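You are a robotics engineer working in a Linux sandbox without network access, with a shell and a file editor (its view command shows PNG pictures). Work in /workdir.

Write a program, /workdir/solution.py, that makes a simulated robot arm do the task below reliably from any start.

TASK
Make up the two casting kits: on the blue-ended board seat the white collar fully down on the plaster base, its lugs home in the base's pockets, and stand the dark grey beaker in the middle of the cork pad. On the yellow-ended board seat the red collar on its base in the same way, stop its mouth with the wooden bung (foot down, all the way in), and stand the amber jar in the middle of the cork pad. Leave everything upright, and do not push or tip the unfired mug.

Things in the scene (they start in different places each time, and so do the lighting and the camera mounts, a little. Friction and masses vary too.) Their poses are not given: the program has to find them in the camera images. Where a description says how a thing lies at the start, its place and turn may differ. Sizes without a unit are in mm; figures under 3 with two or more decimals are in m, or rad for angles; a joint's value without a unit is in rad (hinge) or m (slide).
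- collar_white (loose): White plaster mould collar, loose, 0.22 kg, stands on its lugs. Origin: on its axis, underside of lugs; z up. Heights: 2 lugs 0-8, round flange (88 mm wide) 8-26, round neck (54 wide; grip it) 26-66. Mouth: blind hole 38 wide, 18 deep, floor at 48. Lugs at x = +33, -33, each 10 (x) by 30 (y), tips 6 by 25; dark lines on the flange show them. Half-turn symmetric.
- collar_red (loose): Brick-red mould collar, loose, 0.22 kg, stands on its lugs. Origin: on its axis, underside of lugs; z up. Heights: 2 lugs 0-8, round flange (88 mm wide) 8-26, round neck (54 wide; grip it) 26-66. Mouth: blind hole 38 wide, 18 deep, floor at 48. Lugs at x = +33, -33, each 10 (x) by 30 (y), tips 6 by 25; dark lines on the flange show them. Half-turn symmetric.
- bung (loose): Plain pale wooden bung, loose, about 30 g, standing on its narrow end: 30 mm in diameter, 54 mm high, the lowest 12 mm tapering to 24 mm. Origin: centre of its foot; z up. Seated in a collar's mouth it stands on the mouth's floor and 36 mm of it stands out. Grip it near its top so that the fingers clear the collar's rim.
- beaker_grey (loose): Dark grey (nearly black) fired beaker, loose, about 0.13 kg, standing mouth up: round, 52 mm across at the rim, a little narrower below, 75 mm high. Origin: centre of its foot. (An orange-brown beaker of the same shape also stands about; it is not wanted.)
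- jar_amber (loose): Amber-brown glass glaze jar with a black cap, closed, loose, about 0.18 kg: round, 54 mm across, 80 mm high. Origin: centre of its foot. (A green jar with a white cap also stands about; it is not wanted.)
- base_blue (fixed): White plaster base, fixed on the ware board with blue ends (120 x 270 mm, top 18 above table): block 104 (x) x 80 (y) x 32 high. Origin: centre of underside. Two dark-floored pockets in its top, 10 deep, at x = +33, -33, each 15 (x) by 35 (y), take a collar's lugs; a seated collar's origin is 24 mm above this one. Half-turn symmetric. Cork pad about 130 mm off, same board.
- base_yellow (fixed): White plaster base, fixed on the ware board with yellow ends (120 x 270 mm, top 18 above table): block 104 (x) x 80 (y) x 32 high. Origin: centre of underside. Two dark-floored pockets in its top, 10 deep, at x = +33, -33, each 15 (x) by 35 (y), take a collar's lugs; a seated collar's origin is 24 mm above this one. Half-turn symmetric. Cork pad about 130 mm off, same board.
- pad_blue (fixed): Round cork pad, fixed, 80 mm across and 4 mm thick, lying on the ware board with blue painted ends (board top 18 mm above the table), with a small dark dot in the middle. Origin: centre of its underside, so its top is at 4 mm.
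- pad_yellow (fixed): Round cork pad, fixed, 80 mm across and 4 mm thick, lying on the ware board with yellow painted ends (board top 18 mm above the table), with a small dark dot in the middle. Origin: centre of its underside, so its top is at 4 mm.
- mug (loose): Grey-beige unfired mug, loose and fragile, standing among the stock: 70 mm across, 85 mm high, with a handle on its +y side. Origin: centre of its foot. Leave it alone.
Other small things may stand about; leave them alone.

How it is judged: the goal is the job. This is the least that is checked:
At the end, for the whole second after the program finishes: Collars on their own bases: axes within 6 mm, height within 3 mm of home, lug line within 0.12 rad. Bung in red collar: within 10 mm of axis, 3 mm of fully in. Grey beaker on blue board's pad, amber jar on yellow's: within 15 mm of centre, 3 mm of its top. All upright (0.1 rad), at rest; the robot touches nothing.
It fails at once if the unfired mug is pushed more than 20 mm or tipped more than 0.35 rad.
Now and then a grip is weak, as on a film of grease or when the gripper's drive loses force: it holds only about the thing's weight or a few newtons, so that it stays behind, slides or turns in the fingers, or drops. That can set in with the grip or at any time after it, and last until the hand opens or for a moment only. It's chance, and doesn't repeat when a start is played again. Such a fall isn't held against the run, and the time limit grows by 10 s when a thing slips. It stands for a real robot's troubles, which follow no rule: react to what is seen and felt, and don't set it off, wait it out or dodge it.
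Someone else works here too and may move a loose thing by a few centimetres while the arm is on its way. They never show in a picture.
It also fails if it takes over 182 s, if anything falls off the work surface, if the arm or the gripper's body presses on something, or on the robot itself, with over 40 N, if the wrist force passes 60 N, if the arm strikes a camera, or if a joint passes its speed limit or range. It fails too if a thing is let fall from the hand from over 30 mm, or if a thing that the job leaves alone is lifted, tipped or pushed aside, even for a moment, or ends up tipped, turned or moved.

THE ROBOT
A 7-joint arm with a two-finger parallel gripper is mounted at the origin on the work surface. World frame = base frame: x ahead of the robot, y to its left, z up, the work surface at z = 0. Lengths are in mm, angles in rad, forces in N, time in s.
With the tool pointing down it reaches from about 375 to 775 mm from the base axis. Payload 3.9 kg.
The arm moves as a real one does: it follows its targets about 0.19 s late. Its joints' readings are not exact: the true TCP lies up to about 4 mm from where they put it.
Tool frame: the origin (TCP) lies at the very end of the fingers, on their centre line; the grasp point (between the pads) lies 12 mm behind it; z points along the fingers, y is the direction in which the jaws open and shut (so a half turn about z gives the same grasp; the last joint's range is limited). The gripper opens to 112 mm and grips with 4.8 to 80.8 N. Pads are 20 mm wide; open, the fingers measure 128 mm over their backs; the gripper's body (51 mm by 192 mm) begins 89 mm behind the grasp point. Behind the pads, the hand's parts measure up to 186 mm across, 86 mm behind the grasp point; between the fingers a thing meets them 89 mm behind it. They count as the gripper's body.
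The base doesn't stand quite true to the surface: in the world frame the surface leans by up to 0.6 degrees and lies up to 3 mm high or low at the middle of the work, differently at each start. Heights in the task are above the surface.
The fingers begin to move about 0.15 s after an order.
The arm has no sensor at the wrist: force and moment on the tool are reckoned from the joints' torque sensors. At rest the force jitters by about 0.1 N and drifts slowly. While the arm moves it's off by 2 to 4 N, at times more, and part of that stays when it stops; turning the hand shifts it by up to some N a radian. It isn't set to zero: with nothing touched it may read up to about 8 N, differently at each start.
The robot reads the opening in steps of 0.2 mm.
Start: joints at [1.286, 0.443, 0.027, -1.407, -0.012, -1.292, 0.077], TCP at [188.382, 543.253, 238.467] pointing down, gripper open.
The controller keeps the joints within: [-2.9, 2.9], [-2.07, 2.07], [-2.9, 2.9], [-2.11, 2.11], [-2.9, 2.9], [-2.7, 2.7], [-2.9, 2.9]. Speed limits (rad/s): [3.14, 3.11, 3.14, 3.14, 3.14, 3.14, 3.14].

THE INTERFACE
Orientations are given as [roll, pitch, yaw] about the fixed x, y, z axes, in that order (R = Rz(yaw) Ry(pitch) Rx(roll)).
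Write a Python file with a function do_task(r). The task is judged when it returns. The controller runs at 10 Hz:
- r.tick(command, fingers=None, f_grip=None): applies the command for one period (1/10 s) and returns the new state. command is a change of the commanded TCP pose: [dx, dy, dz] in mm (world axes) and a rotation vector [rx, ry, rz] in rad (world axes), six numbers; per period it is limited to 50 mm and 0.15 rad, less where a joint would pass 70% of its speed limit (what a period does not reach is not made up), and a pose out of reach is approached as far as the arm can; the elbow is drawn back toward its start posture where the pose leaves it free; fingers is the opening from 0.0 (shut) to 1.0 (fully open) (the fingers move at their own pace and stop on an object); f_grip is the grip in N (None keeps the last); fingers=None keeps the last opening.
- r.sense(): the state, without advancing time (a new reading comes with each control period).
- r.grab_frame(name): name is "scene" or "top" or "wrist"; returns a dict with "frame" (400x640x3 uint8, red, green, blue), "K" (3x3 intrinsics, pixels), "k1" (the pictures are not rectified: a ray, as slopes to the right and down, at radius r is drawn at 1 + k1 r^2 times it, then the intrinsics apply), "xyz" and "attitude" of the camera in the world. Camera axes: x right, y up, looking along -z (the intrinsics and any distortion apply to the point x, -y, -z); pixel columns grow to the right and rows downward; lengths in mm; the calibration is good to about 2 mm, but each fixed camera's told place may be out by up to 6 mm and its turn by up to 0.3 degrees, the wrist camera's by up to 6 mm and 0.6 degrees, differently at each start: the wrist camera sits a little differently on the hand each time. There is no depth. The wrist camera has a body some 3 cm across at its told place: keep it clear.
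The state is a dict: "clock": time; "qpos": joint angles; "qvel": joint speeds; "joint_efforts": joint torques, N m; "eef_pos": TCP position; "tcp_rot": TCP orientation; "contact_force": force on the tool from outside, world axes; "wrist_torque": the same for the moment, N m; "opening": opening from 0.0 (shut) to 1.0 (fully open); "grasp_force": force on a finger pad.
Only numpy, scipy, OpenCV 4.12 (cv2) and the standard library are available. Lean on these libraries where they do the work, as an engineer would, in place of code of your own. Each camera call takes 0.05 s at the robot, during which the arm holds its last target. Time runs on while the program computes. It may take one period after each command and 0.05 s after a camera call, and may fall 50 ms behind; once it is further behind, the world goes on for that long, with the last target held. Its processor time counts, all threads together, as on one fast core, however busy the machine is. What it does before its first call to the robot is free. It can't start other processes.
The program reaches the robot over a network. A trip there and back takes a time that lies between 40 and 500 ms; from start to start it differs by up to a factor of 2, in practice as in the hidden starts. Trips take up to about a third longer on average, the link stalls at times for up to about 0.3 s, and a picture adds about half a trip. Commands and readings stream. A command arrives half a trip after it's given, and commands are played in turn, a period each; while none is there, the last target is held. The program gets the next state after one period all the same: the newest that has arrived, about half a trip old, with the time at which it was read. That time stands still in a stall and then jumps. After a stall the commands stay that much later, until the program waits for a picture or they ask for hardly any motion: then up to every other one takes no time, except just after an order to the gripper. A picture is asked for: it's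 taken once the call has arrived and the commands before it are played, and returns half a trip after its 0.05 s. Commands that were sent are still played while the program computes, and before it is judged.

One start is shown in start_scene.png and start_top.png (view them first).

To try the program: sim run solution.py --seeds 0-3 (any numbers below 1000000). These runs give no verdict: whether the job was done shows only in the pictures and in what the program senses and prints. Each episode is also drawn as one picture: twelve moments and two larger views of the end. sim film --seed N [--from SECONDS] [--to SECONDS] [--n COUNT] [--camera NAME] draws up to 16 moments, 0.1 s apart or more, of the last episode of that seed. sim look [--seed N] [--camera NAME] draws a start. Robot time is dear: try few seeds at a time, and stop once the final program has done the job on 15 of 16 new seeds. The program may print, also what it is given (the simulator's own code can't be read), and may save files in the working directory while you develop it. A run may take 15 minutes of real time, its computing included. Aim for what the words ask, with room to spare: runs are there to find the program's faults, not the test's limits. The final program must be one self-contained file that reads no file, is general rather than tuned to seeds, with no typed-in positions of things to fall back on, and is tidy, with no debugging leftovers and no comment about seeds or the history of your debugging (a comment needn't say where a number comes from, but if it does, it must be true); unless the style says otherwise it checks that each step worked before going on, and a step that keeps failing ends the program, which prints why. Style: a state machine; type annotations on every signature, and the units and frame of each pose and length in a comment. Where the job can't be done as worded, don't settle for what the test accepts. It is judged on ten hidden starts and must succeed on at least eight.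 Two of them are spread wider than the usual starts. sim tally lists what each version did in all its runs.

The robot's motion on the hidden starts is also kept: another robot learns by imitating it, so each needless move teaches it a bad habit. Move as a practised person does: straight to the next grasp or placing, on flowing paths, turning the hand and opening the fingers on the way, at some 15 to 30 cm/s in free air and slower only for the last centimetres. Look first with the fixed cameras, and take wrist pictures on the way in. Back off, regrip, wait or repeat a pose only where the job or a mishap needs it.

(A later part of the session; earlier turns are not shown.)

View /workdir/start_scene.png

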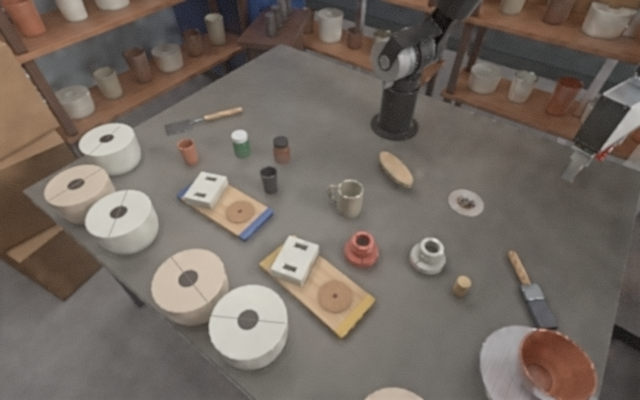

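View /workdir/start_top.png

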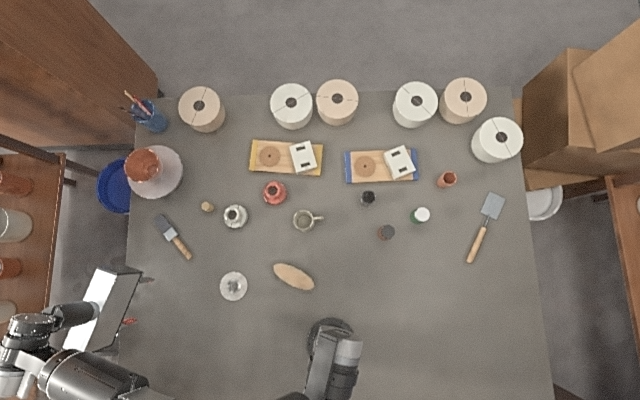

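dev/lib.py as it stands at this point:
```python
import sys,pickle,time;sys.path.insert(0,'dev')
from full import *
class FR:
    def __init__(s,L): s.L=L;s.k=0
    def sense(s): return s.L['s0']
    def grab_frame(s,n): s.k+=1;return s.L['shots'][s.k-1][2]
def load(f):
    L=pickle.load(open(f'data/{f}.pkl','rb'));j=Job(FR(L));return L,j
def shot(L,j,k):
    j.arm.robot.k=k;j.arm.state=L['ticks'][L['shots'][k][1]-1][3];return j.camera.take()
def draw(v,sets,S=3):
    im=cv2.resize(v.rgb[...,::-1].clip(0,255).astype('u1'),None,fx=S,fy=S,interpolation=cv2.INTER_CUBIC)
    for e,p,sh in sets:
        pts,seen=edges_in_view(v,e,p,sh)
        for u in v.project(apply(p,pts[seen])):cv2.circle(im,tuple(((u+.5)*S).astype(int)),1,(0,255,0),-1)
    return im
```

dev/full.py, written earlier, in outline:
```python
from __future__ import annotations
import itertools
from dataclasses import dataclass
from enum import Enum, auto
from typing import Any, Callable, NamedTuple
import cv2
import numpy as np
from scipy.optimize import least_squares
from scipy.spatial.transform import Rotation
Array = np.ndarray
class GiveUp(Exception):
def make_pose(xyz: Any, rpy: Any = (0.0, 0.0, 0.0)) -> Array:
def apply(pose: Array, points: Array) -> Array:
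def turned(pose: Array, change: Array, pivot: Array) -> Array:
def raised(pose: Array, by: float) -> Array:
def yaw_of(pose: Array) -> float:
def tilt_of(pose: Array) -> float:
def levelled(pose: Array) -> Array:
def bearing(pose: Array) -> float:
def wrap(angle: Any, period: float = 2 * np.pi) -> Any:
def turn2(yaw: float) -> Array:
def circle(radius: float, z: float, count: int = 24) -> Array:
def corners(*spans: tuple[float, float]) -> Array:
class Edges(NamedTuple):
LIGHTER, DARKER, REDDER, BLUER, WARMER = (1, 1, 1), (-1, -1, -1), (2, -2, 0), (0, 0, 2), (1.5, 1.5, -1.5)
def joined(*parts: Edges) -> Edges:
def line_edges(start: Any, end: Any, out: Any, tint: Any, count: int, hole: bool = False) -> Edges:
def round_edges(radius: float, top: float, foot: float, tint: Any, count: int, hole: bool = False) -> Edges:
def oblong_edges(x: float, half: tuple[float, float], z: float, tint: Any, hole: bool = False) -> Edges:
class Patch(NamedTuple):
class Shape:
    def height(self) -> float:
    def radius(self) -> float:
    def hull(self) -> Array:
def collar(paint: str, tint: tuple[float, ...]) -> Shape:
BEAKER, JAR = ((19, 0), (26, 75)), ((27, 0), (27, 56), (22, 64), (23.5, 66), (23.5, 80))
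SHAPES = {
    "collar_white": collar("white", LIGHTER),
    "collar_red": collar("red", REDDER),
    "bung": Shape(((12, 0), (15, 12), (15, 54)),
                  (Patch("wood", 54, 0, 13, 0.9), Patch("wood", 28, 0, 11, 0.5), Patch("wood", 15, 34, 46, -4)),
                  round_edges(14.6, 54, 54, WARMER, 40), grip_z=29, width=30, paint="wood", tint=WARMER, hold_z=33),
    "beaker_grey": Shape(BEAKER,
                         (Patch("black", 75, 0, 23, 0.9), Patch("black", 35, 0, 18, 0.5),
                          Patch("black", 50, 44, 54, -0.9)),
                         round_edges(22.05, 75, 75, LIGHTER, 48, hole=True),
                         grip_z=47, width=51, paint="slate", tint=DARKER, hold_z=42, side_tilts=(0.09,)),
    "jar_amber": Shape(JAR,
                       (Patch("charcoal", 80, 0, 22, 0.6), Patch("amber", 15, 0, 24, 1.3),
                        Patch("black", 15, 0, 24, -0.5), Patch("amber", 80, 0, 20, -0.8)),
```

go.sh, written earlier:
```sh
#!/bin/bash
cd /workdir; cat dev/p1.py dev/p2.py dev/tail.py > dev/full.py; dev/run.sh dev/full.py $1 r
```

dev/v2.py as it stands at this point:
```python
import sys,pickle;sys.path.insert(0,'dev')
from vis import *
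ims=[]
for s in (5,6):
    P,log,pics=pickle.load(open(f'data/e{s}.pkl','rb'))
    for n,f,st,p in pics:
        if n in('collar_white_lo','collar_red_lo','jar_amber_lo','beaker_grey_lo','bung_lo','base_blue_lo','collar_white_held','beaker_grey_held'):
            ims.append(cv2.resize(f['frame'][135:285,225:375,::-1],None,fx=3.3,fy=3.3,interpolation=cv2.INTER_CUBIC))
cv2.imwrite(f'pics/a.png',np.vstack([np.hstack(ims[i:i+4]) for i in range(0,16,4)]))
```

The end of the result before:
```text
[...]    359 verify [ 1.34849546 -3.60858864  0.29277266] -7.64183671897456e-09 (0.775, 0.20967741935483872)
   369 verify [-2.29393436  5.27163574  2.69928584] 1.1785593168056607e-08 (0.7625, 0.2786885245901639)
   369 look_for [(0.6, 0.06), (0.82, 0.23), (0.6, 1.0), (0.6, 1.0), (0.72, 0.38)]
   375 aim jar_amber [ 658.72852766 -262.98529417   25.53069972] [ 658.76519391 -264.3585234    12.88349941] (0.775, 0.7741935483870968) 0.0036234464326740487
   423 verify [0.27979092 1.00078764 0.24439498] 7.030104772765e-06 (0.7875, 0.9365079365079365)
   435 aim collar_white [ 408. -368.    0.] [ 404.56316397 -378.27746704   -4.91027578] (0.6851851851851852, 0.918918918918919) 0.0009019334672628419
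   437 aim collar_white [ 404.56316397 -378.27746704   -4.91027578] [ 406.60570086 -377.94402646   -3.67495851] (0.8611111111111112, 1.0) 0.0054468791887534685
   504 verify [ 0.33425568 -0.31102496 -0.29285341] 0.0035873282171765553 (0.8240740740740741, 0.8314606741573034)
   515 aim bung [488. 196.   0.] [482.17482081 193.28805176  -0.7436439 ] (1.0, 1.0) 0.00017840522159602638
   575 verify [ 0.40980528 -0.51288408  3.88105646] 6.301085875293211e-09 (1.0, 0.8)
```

```bash
cd /workdir && cat > dev/t12.py <<'EOF'
from lib import *
import full
full.DEBUG=lambda *a:None
ims=[]
def show(v,th,f,txt):
    fall=tilt_of(f.pose)>.8
    e=outline_edges(th.shape,apply(np.linalg.inv(f.pose),v.pose[:3,3])) if fall else th.shape.edges
    im=draw(v,[(e,f.pose,None if fall else th.shape)],3);c=v.project(apply(f.pose,np.array([0,0,th.shape.height/2])))*3
    u=(v.project(apply(f.pose,np.array([0,0,th.shape.height])))*3).astype(int);cv2.circle(im,tuple(np.clip(u,-9999,9999).tolist()),5,(0,0,255),-1)
    im=cv2.getRectSubPix(im,(400,400),tuple(np.clip(c,0,1900).tolist()));cv2.putText(im,f'{txt} {f.support:.2f}',(5,20),0,.6,(0,255,255),2);ims.append(im)
    print(txt,f.pose[:3,3],f.pose[:3,2],np.round(f[1:],2),round(painted(v,th.shape,f.pose),2) if th.shape.paint else 0)
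for f,name,pairs,gone in (('d12','collar_white',[(14,15),(17,18),(19,20)],['collar_red','bung']),('d13','beaker_grey',[(4,0),(5,0),(6,0)],[]),('d14','jar_amber',[(13,14)],['collar_white','beaker_grey']),('d15','beaker_grey',[(4,5)],[])):
    L,j=load(f);th=j.world.things[name]
    for g in gone: j.world.things[g].pose=j.world.home(j.world.things[g])
    for a,b in pairs:
        v,tcp=shot(L,j,a);ft=j.world.look_for(v,th,apply(tcp,np.array([110,0,0]))[:2],tcp[2,3]+110);show(v,th,ft,f'{f} {a}')
        if b:
            v,tcp=shot(L,j,b);show(v,th,fit_fallen(v,th.shape,ft.pose,12),f'{f} {b} refit')
while len(ims)%5: ims.append(ims[0]*0)
cv2.imwrite('pics/a.png',np.vstack([np.hstack(ims[i:i+5]) for i in range(0,len(ims),5)]))
EOF
python3 dev/t12.py
```

View /workdir/pics/a.png

```text
d12 14 [392.64 -27.58  52.16] [ 0.09  0.94 -0.32] [1.   0.67] 0.55
d12 15 refit [393.51 -27.92  48.67] [ 0.09  0.94 -0.32] [1.  0.8] 0.62
d12 17 [391.81 208.3   47.02] [-0.52  0.79 -0.32] [1.   0.82] 0.7
d12 18 refit [392.28 208.27  47.1 ] [-0.52  0.79 -0.32] [1.   0.81] 0.69
d12 19 [391.89 208.28  48.1 ] [-0.52  0.79 -0.32] [1.   0.86] 0.7
d12 20 refit [392.39 208.19  47.52] [-0.52  0.79 -0.32] [1.  0.8] 0.68
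d13 4 [518.59 219.54   0.89] [0. 0. 1.] [1.   0.96] 0.19
d13 5 [517.7  219.62   2.06] [-0. -0.  1.] [1. 1.] 0.36
d13 6 [521.9  219.73  -2.94] [0. 0. 1.] [1.   0.98] 0.21
d14 13 [651.29 168.52  44.59] [ 0.04  1.   -0.01] [1.   0.93] 1.0
d14 14 refit [651.45 168.27  45.53] [ 0.05  1.   -0.02] [1.   0.87] 1.0
d15 4 [463.68 322.18  20.03] [-0.87  0.49  0.05] [0.97 0.88] 0.99
d15 5 refit [465.66 322.61  21.78] [-0.87  0.49  0.02] [1.   0.81] 0.89
```

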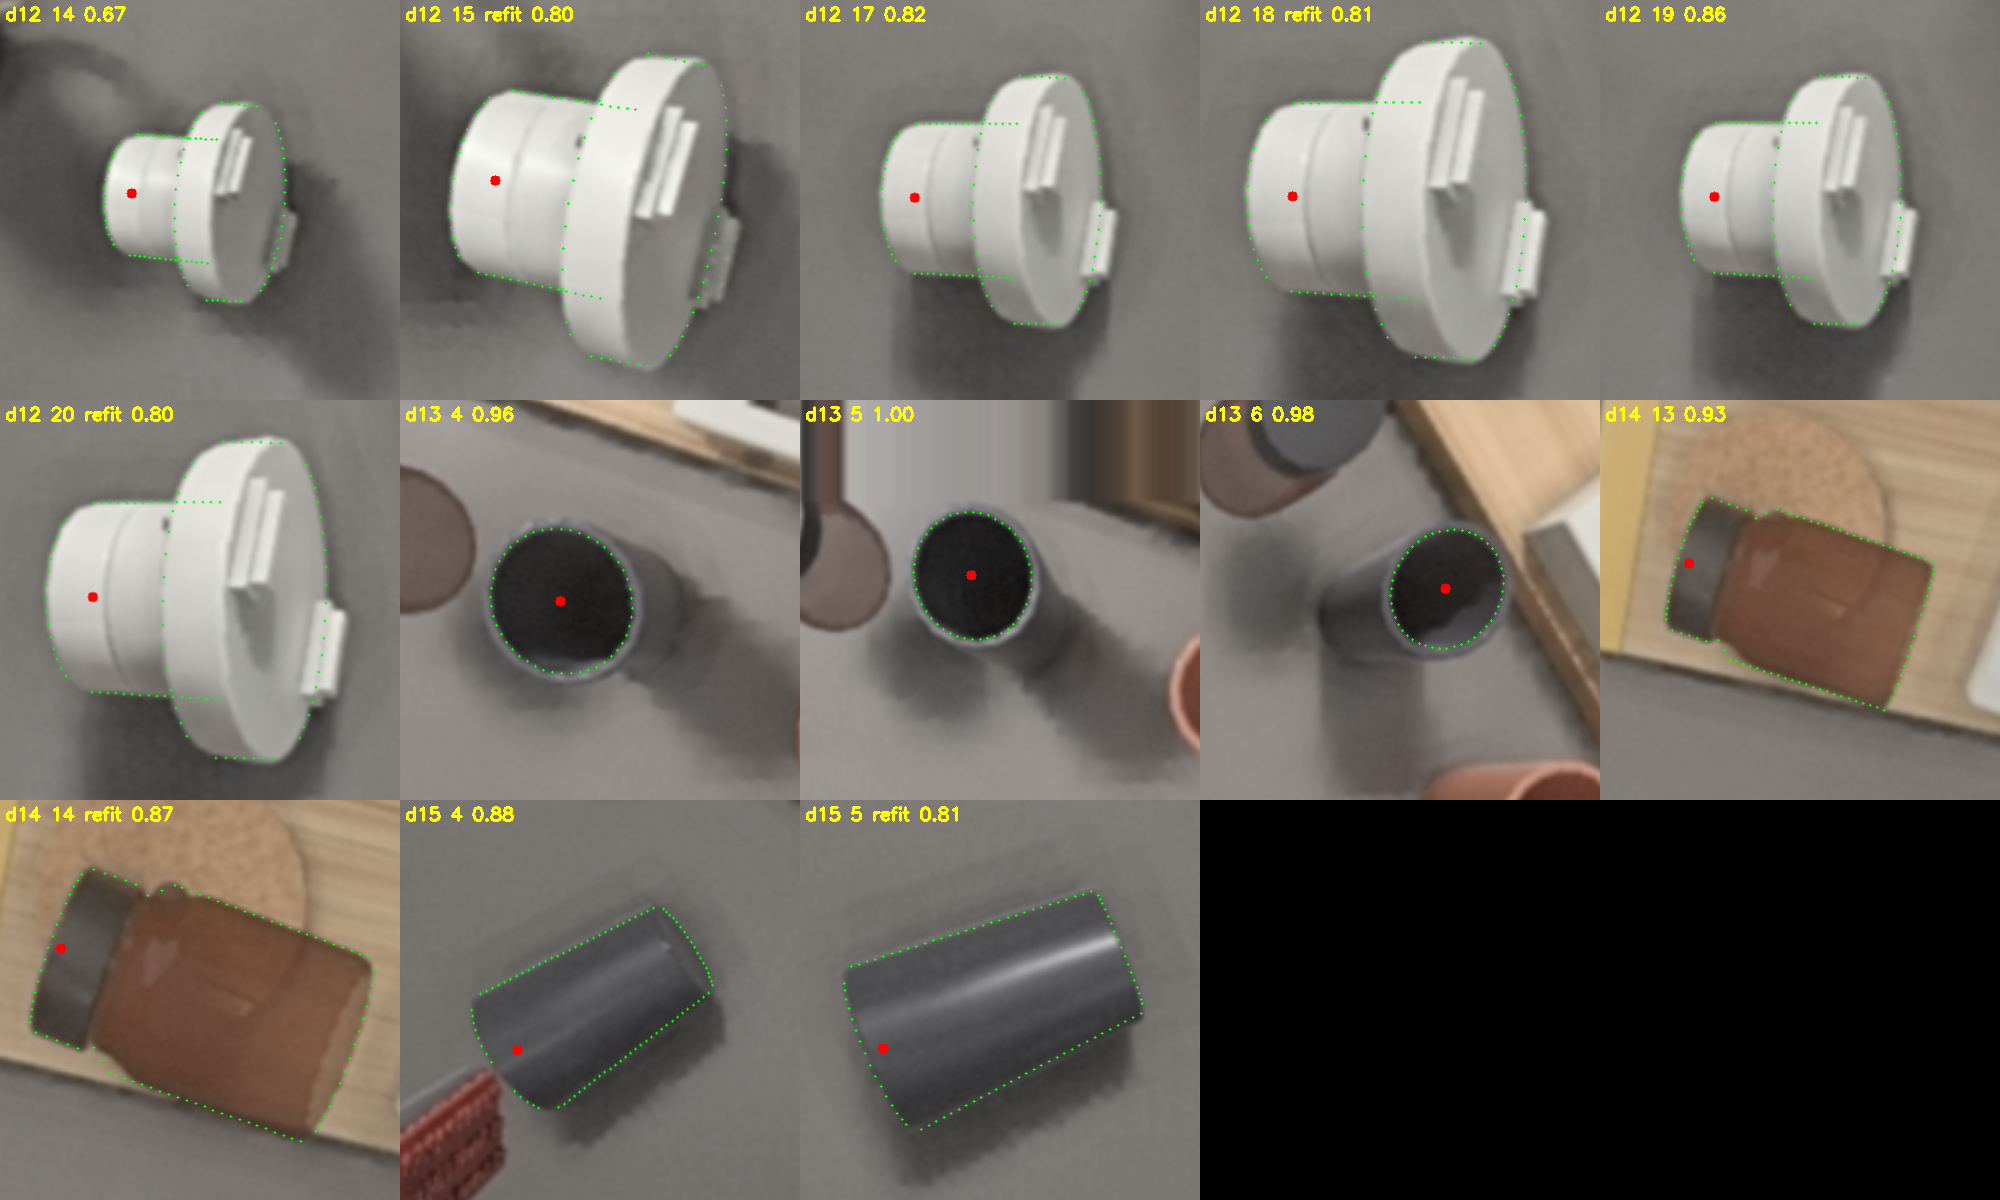

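```bash
cd /workdir && dev/go.sh 16-19
```

```text
seed 16: ran (45.2 s, 0.47 s of it while the program computed)
  peaks (forces smoothed over 0.04 s; joint_speed as a share of its limit): {'wrist_N': 28.03, 'joint_speed': 0.27}; upsets: ['collar_white was moved 20 mm at 8.1 s']
  printed:
             aim jar_amber [420. 352.   0.] [418.4  357.52   2.58] [0.74 0.95] 0.004
             grasp 51.857 14.159 [-0.32  0.91  0.6 ]
      4.4 s  jar_amber slipped out of the fingers
             aim jar_amber [418.4  357.52   2.58] [419.45 355.97   3.17] [0.7  0.91] 0.003
             site True True 222.64 [642.5  244.09  20.91] -0.077 [0.94 0.96]
             site False True 311.279 [652.   104.    20.28] 0.0 [0. 0.]
             grasp 51.62 14.062 [0.19 0.47 0.78]
             load 1.574 0.003 [0.46 0.78]
             in_hand [ 0.46  0.24 46.59] False [0.44 0.69]
             site True True 90.844 [641.82 242.07  19.97] -0.081 [1.   0.97]
             site False True 81.286 [655.66 113.23  19.86] -0.0 [1. 1.]
             load 1.292 0.005 [0.47 0.87]
             in_hand [ 0.51  0.21 46.59] False [0.44 0.71]
             touch 2.066 [655.44 113.52  72.53] [-3.87  1.53 11.5 ] -1.091 14
             verify [-0.4  -0.04  1.11] -0.0 [0.79 0.94]
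     10.6 s  jar_amber is home
             aim collar_red [420.  80.   0.] [423.21  81.92   2.92] [0.84 0.99] 0.001
             grasp 54.225 13.998 [0.48 0.15 1.35]
             load -0.033 0.001 [0.72 1.  ]
             in_hand [ 0.28  0.36 38.15] False [0.72 0.97]
             site True False 17.219 [642.71 242.8   20.23] -0.086 [0.51 0.93]
             touch 0.386 [642.51 242.89  82.76] [ 0.14 -0.23  6.53] -0.724 23
             verify [ 0.04 -0.43 -0.41] 0.007 [0.84 0.97]
     18.1 s  collar_red is home
             aim beaker_grey [608. 364.   0.] [604.97 365.29   3.09] [1. 1.] 0.0
             grasp 51.146 13.933 [0.34 0.15 1.  ]
             load 2.429 0.0 [0.67 0.72]
             in_hand [ 0.34 -0.48 48.8 ] False [0.65 0.55]
             site True True 77.738 [ 634.93 -217.54   22.01] -0.303 [0.9  0.99]
             site False True 57.476 [ 630.61 -342.98   22.08] -0.0 [1. 1.]
             load 2.333 0.0 [0.67 0.62]
             in_hand [ 0.3 -0.4 48.8] False [0.67 0.69]
             touch 1.921 [ 630.5  -343.06   76.76] [-2.36  2.78  6.68] -0.696 13
             verify [-1.24  0.67 -1.14] -0.0 [1.   0.79]
     26.0 s  beaker_grey is home
             aim bung [ 472. -380.    0.] [ 478.68 -378.46    3.33] [1. 1.] 0.0
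             neighbour mug [ 444. -468.] [ 468. -460.] 1.222
             grasp 29.599 13.994 [-0.2   0.23 -0.64]
             load 4.404 0.0 [0.65 0.81]
             in_hand [ 1.64 -0.58 29.17] False [0.65 0.69]
             touch -1.221 [640.32 241.92 120.17] [-1.69  2.83  7.59] 1.848 18
             verify [-0.43 -0.4   0.79] -0.0 [1.   0.85]
     35.6 s  bung is home
             aim collar_white [548. -72.   0.] [569.87 -73.3    3.87] [0.92 0.99] 0.004
             grasp 53.988 14.001 [ 0.57 -0.28  1.25]
             load 0.522 0.009 [0.71 0.82]
             in_hand [-0.21  0.36 38.06] False [0.72 0.77]
             site True False 14.477 [ 635.57 -216.88   21.97] -0.3 [0.49 0.99]
             touch 0.482 [ 636.   -216.56   84.5 ] [-3.89  5.65 14.14] -0.745 21
             verify [-0.6   0.67 -0.74] 0.015 [0.84 0.81]
     43.5 s  collar_white is home
     43.8 s  both kits are made up
seed 17: ran (48.33 s, 0.49 s of it while the program computed)
  peaks (forces smoothed over 0.04 s; joint_speed as a share of its limit): {'wrist_N': 32.49, 'joint_speed': 0.28}
  printed:
             aim jar_amber [480. 432.   0.] [479.11 433.59   7.02] [0.72 0.95] 0.001
             grasp 51.383 14.038 [0.26 0.37 0.69]
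      4.5 s  jar_amber slipped out of the fingers
             aim jar_amber [479.11 433.59   7.02] [478.81 431.64   6.74] [0.78 0.9 ] 0.002
             site True True 162.672 [621.9  305.37  22.29] -0.352 [0.9 1. ]
             grasp 51.383 14.025 [-1.02  1.86  0.84]
      7.2 s  jar_amber slipped out of the fingers
             aim jar_amber [478.81 431.64   6.74] [478.95 429.35   6.48] [0.79 0.92] 0.002
             site True True 161.733 [621.75 305.33  22.32] -0.352 [1.   0.99]
             grasp 51.62 13.949 [-0.84  1.6   0.79]
             load 2.02 0.002 [0.41 0.97]
             in_hand [-0.01  0.79 46.6 ] False [0.39 0.94]
             site True True 57.34 [652.53   1.46  20.46] -0.216 [0.87 1.  ]
             site False True 227.628 [621.6  176.89  21.79] 0.0 [1.   0.92]
             site False True 83.245 [ 655.47 -129.21   19.59] -0.0 [1. 1.]
             load 1.822 0.002 [0.4  0.94]
             in_hand [ 0.01  0.75 46.6 ] False [0.39 0.9 ]
             touch 0.754 [ 655.75 -128.31   70.91] [ 1.3   0.25 11.08] -0.177 16
             verify [-0.12  0.09 -0.22] 0.0 [0.79 0.97]
     14.5 s  jar_amber is home
             aim beaker_grey [ 412. -344.    0.] [ 413.13 -345.56   -2.04] [0.79 0.97] 0.0
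             grasp 51.146 13.855 [0.39 0.65 0.24]
             load 1.152 0.0 [0.56 0.63]
             in_hand [ 0.33 -0.16 48.04] False [0.56 0.48]
             site False True 61.852 [622.77 177.52  21.72] 0.0 [1. 1.]
             load -4.677 0.001 [0.52 0.6 ]
             in_hand [ 0.32 -0.11 48.04] False [0.56 0.48]
             site True True 141.196 [619.83 303.66  23.16] -0.356 [0.68 0.94]
             touch -0.946 [622.71 177.59  72.87] [ 3.08 -0.02  5.07] -2.269 18
             verify [-0.48 -0.36 -0.68] 0.0 [1.   0.81]
     23.1 s  beaker_grey is home
             site True True 126.711 [619.91 303.3   23.69] -0.355 [0.61 0.96]
             aim collar_red [420. 152.   0.] [423.77 149.33   2.26] [0.8  0.96] 0.001
             grasp 54.225 13.987 [0.52 0.22 1.27]
             load 2.018 0.001 [0.71 0.91]
             in_hand [-0.19  0.86 38.07] False [0.71 0.9 ]
             site True False 19.575 [652.95   1.74  20.31] -0.217 [0.49 0.99]
             touch -0.161 [653.46   2.75  82.21] [ 3.71 -0.33  4.61] -4.191 24
             verify [-0.55  0.68 -2.09] 0.005 [0.87 0.99]
     30.5 s  collar_red is home
             aim collar_white [508. -36.   0.] [510.18 -37.46   2.42] [0.78 0.95] 0.007
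             grasp 53.751 13.997 [ 0.4  -0.37  1.22]
             load 4.278 0.023 [0.71 0.78]
             in_hand [-0.2   0.56 38.02] False [0.7  0.72]
             site True False 2.688 [621.46 303.93  23.49] -0.354 [0.31 1.  ]
             touch 3.76 [621.01 304.55  89.27] [-0.22  2.65  2.26] -1.34 18
             verify [ 0.48 -1.22 -1.87] -0.011 [0.83 0.8 ]
     37.6 s  collar_white is home
             aim bung [344. 360.   0.] [347.94 361.7    4.08] [0.82 0.97] 0.0
             grasp 29.599 14.035 [-0.15 -0.12  0.74]
             load 2.111 0.0 [0.57 0.74]
             in_hand [ 0.62 -0.36 30.54] False [0.53 0.71]
             touch -0.089 [652.48   2.16 122.76] [ 3.02  0.03 12.72] -1.038 18
             verify [ 3.21  0.97 13.47] -0.0 [1.   0.47]
     45.4 s  bung is not home
             verify [ 0.47 -0.38  1.88] 0.0 [1. 1.]
     46.8 s  bung is home
     46.8 s  both kits are made up
seed 18: ran (43.98 s, 0.47 s of it while the program computed)
  peaks (forces smoothed over 0.04 s; joint_speed as a share of its limit): {'wrist_N': 20.45, 'joint_speed': 0.33}; upsets: ['collar_white was moved 35 mm at 7.6 s']
  printed:
             aim beaker_grey [ 384. -420.    0.] [ 383.27 -426.3    -1.19] [0.88 0.91] 0.0
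             grasp 50.91 13.98 [-0.58  0.76 -1.87]
             load -2.078 0.0 [0.67 0.84]
             in_hand [ 0.95  0.34 45.92] False [0.69 0.79]
             site True True 78.626 [ 670.79 -175.55   23.22] 0.238 [1.   0.86]
             site False True 62.361 [677.15 -50.19  23.07] 0.0 [1. 1.]
             load -1.963 0.0 [0.67 0.84]
             in_hand [ 0.92  0.42 45.92] False [0.69 0.85]
             touch -2.919 [677.17 -49.49  70.08] [-0.12  2.11 11.35] -1.298 20
             verify [0.64 0.03 0.02] 0.0 [1.   0.92]
     11.7 s  beaker_grey is home
             aim collar_white [ 500. -160.    0.] [ 530.97 -146.52    3.01] [0.87 0.99] 0.017
             grasp 53.514 14.002 [0.5  0.47 1.12]
             load 0.998 0.004 [0.72 0.72]
             in_hand [ 0.31  0.6  37.92] False [0.72 0.69]
             site True False 11.39 [ 670.09 -176.75   22.3 ] 0.235 [0.42 0.92]
             touch 0.103 [ 670.44 -176.27   84.33] [ 0.14 -1.6  15.05] -2.291 21
             verify [ 0.4   0.36 -0.05] 0.016 [0.84 0.85]
     19.0 s  collar_white is home
             aim collar_red [ 564. -432.    0.] [ 565.47 -443.7     1.76] [1.   0.96] 0.002
             grasp 53.514 14.002 [ 0.37 -0.04  1.21]
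             load -1.607 0.003 [0.72 0.92]
             in_hand [ 0.01  0.42 38.01] False [0.72 0.89]
             site True False 21.452 [636.13 319.89  22.42] 0.139 [0.55 0.93]
             touch -0.21 [636.11 320.18  84.23] [-3.88 -2.65  3.3 ] -2.147 23
             verify [-0.32 -0.82 -0.89] -0.015 [0.88 0.99]
     28.5 s  collar_red is home
             aim jar_amber [448. -60.   0.] [447.85 -65.27   3.51] [0.7  0.79] 0.002
             grasp 51.146 14.021 [0.37 0.15 1.17]
             load 1.737 0.0 [0.45 1.  ]
             in_hand [ 0.46  0.48 46.97] False [0.46 1.  ]
             site False True 57.125 [635.44 190.34  22.68] -0.0 [1. 1.]
             load 1.553 0.0 [0.44 0.91]
             in_hand [ 0.53  0.47 46.98] False [0.46 0.89]
             touch 1.315 [635.05 191.03  74.95] [-2.9  -1.46  7.72] -3.001 15
             verify [-0.8   0.11  0.27] -0.0 [0.79 0.89]
     35.7 s  jar_amber is home
             aim bung [588.  60.   0.] [583.77  56.88   3.41] [1.   0.95] 0.0
             grasp 29.599 14.0 [ 0.23 -0.94  1.01]
             load 1.59 0.0 [0.65 0.77]
             in_hand [ 1.35  0.1  30.82] False [0.65 0.69]
             touch 0.261 [634.79 319.37 125.5 ] [-0.58 -1.54  3.79] 0.934 18
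             verify [-0.79  0.62 -0.06] -0.0 [1.   0.82]
     42.2 s  bung is home
     42.6 s  both kits are made up
seed 19: ran (39.41 s, 0.49 s of it while the program computed)
  peaks (forces smoothed over 0.04 s; joint_speed as a share of its limit): {'wrist_N': 21.68, 'joint_speed': 0.27}
  printed:
             aim jar_amber [440. 352.   0.] [445.8  353.89   2.56] [0.79 0.95] 0.001
             site True True 198.252 [585.16 240.91  18.6 ] 0.353 [0.66 0.97]
             grasp 51.857 14.179 [0.13 0.51 0.62]
             load 0.659 0.0 [0.44 0.94]
             in_hand [-0.36  0.57 46.43] False [0.44 0.94]
             site True True 70.94 [586.79 234.35  19.65] 0.348 [0.89 0.97]
             site False True 83.592 [585.31 106.32  19.23] 0.0 [1. 1.]
             load 0.957 0.0 [0.44 0.97]
             in_hand [-0.27  0.45 46.43] False [0.42 0.91]
             site False True 203.765 [687.17 -72.21  18.81] 0.0 [1. 1.]
             touch 5.772 [585.71 107.21  75.42] [-2.94 -1.46 15.38] 0.587 11
             verify [-0.14 -0.14  1.27] -0.0 [0.79 0.98]
      8.0 s  jar_amber is home
             site False True 206.207 [687.26 -73.44  18.81] -0.0 [1. 1.]
             aim beaker_grey [500. -32.   0.] [494.2  -40.62   1.51] [0.71 0.94] 0.0
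             site True True 248.086 [ 668.28 -203.54   20.77] -0.185 [0.59 0.53]
             site False True 182.963 [685.17 -74.08  19.01] -0.0 [1. 1.]
             grasp 50.673 13.787 [0.37 0.95 1.06]
             load 2.118 0.001 [0.67 0.84]
             in_hand [ 1.74  0.11 48.89] False [0.62 0.7 ]
             touch 1.93 [683.71 -74.42  73.82] [-2.11 -0.75  6.98] -0.148 14
             verify [-0.81 -0.05 -0.12] 0.0 [1.   0.79]
     13.9 s  beaker_grey is home
             aim collar_white [ 528. -248.    0.] [ 529.19 -254.37    0.15] [0.88 0.84] 0.012
             site True True 124.844 [ 667.85 -209.1    20.05] -0.181 [1.   0.97]
             grasp 53.514 14.048 [-0.33  0.39 -0.99]
             load 1.179 0.004 [0.73 0.79]
             in_hand [ 0.89  0.66 35.81] False [0.73 0.76]
             site True False 18.936 [ 670.88 -204.03   20.09] -0.179 [0.33 0.94]
             touch 2.512 [ 671.8  -203.51   82.41] [-0.1  -4.78  6.17] 0.761 22
             verify [0.07 1.25 0.58] 0.002 [0.85 0.75]
     21.9 s  collar_white is home
             aim collar_red [ 384. -232.    0.] [ 378.28 -239.08   -2.49] [0.76 0.9 ] 0.001
             grasp 54.225 13.997 [-0.44 -1.03  1.04]
             load 0.925 0.001 [0.71 0.94]
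             in_hand [ 0.42  0.71 37.84] False [0.72 0.94]
             site True False 2.235 [585.38 236.88  19.43] 0.349 [0.23 0.91]
             touch 2.517 [585.71 238.59  83.79] [-1.88 -1.81  6.6 ] -0.46 21
             verify [ 1.01  1.6  -1.  ] -0.012 [0.88 0.95]
     30.9 s  collar_red is home
             aim bung [540. 384.   0.] [538.06 386.23   1.49] [1. 1.] 0.0
             grasp 29.599 14.002 [-1.06 -0.61  0.14]
             load 6.062 0.0 [0.68 0.74]
     34.6 s  bung has shifted in the fingers
             in_hand [-0.27 -0.   36.  ] False [0.68 0.74]
             touch -4.069 [586.34 239.06 123.36] [-2.29 -4.01  8.79] 0.914 23
             verify [-5.33  0.11  1.84] -0.0 [1.  0.6]
     37.6 s  bung is home
     38.0 s  both kits are made up
seed 16 drawn, picture: /workdir/pics/film_48_16.png
seed 17 drawn, picture: /workdir/pics/film_48_17.png
seed 18 drawn, picture: /workdir/pics/film_48_18.png
seed 19 drawn, picture: /workdir/pics/film_48_19.png
4 run
```

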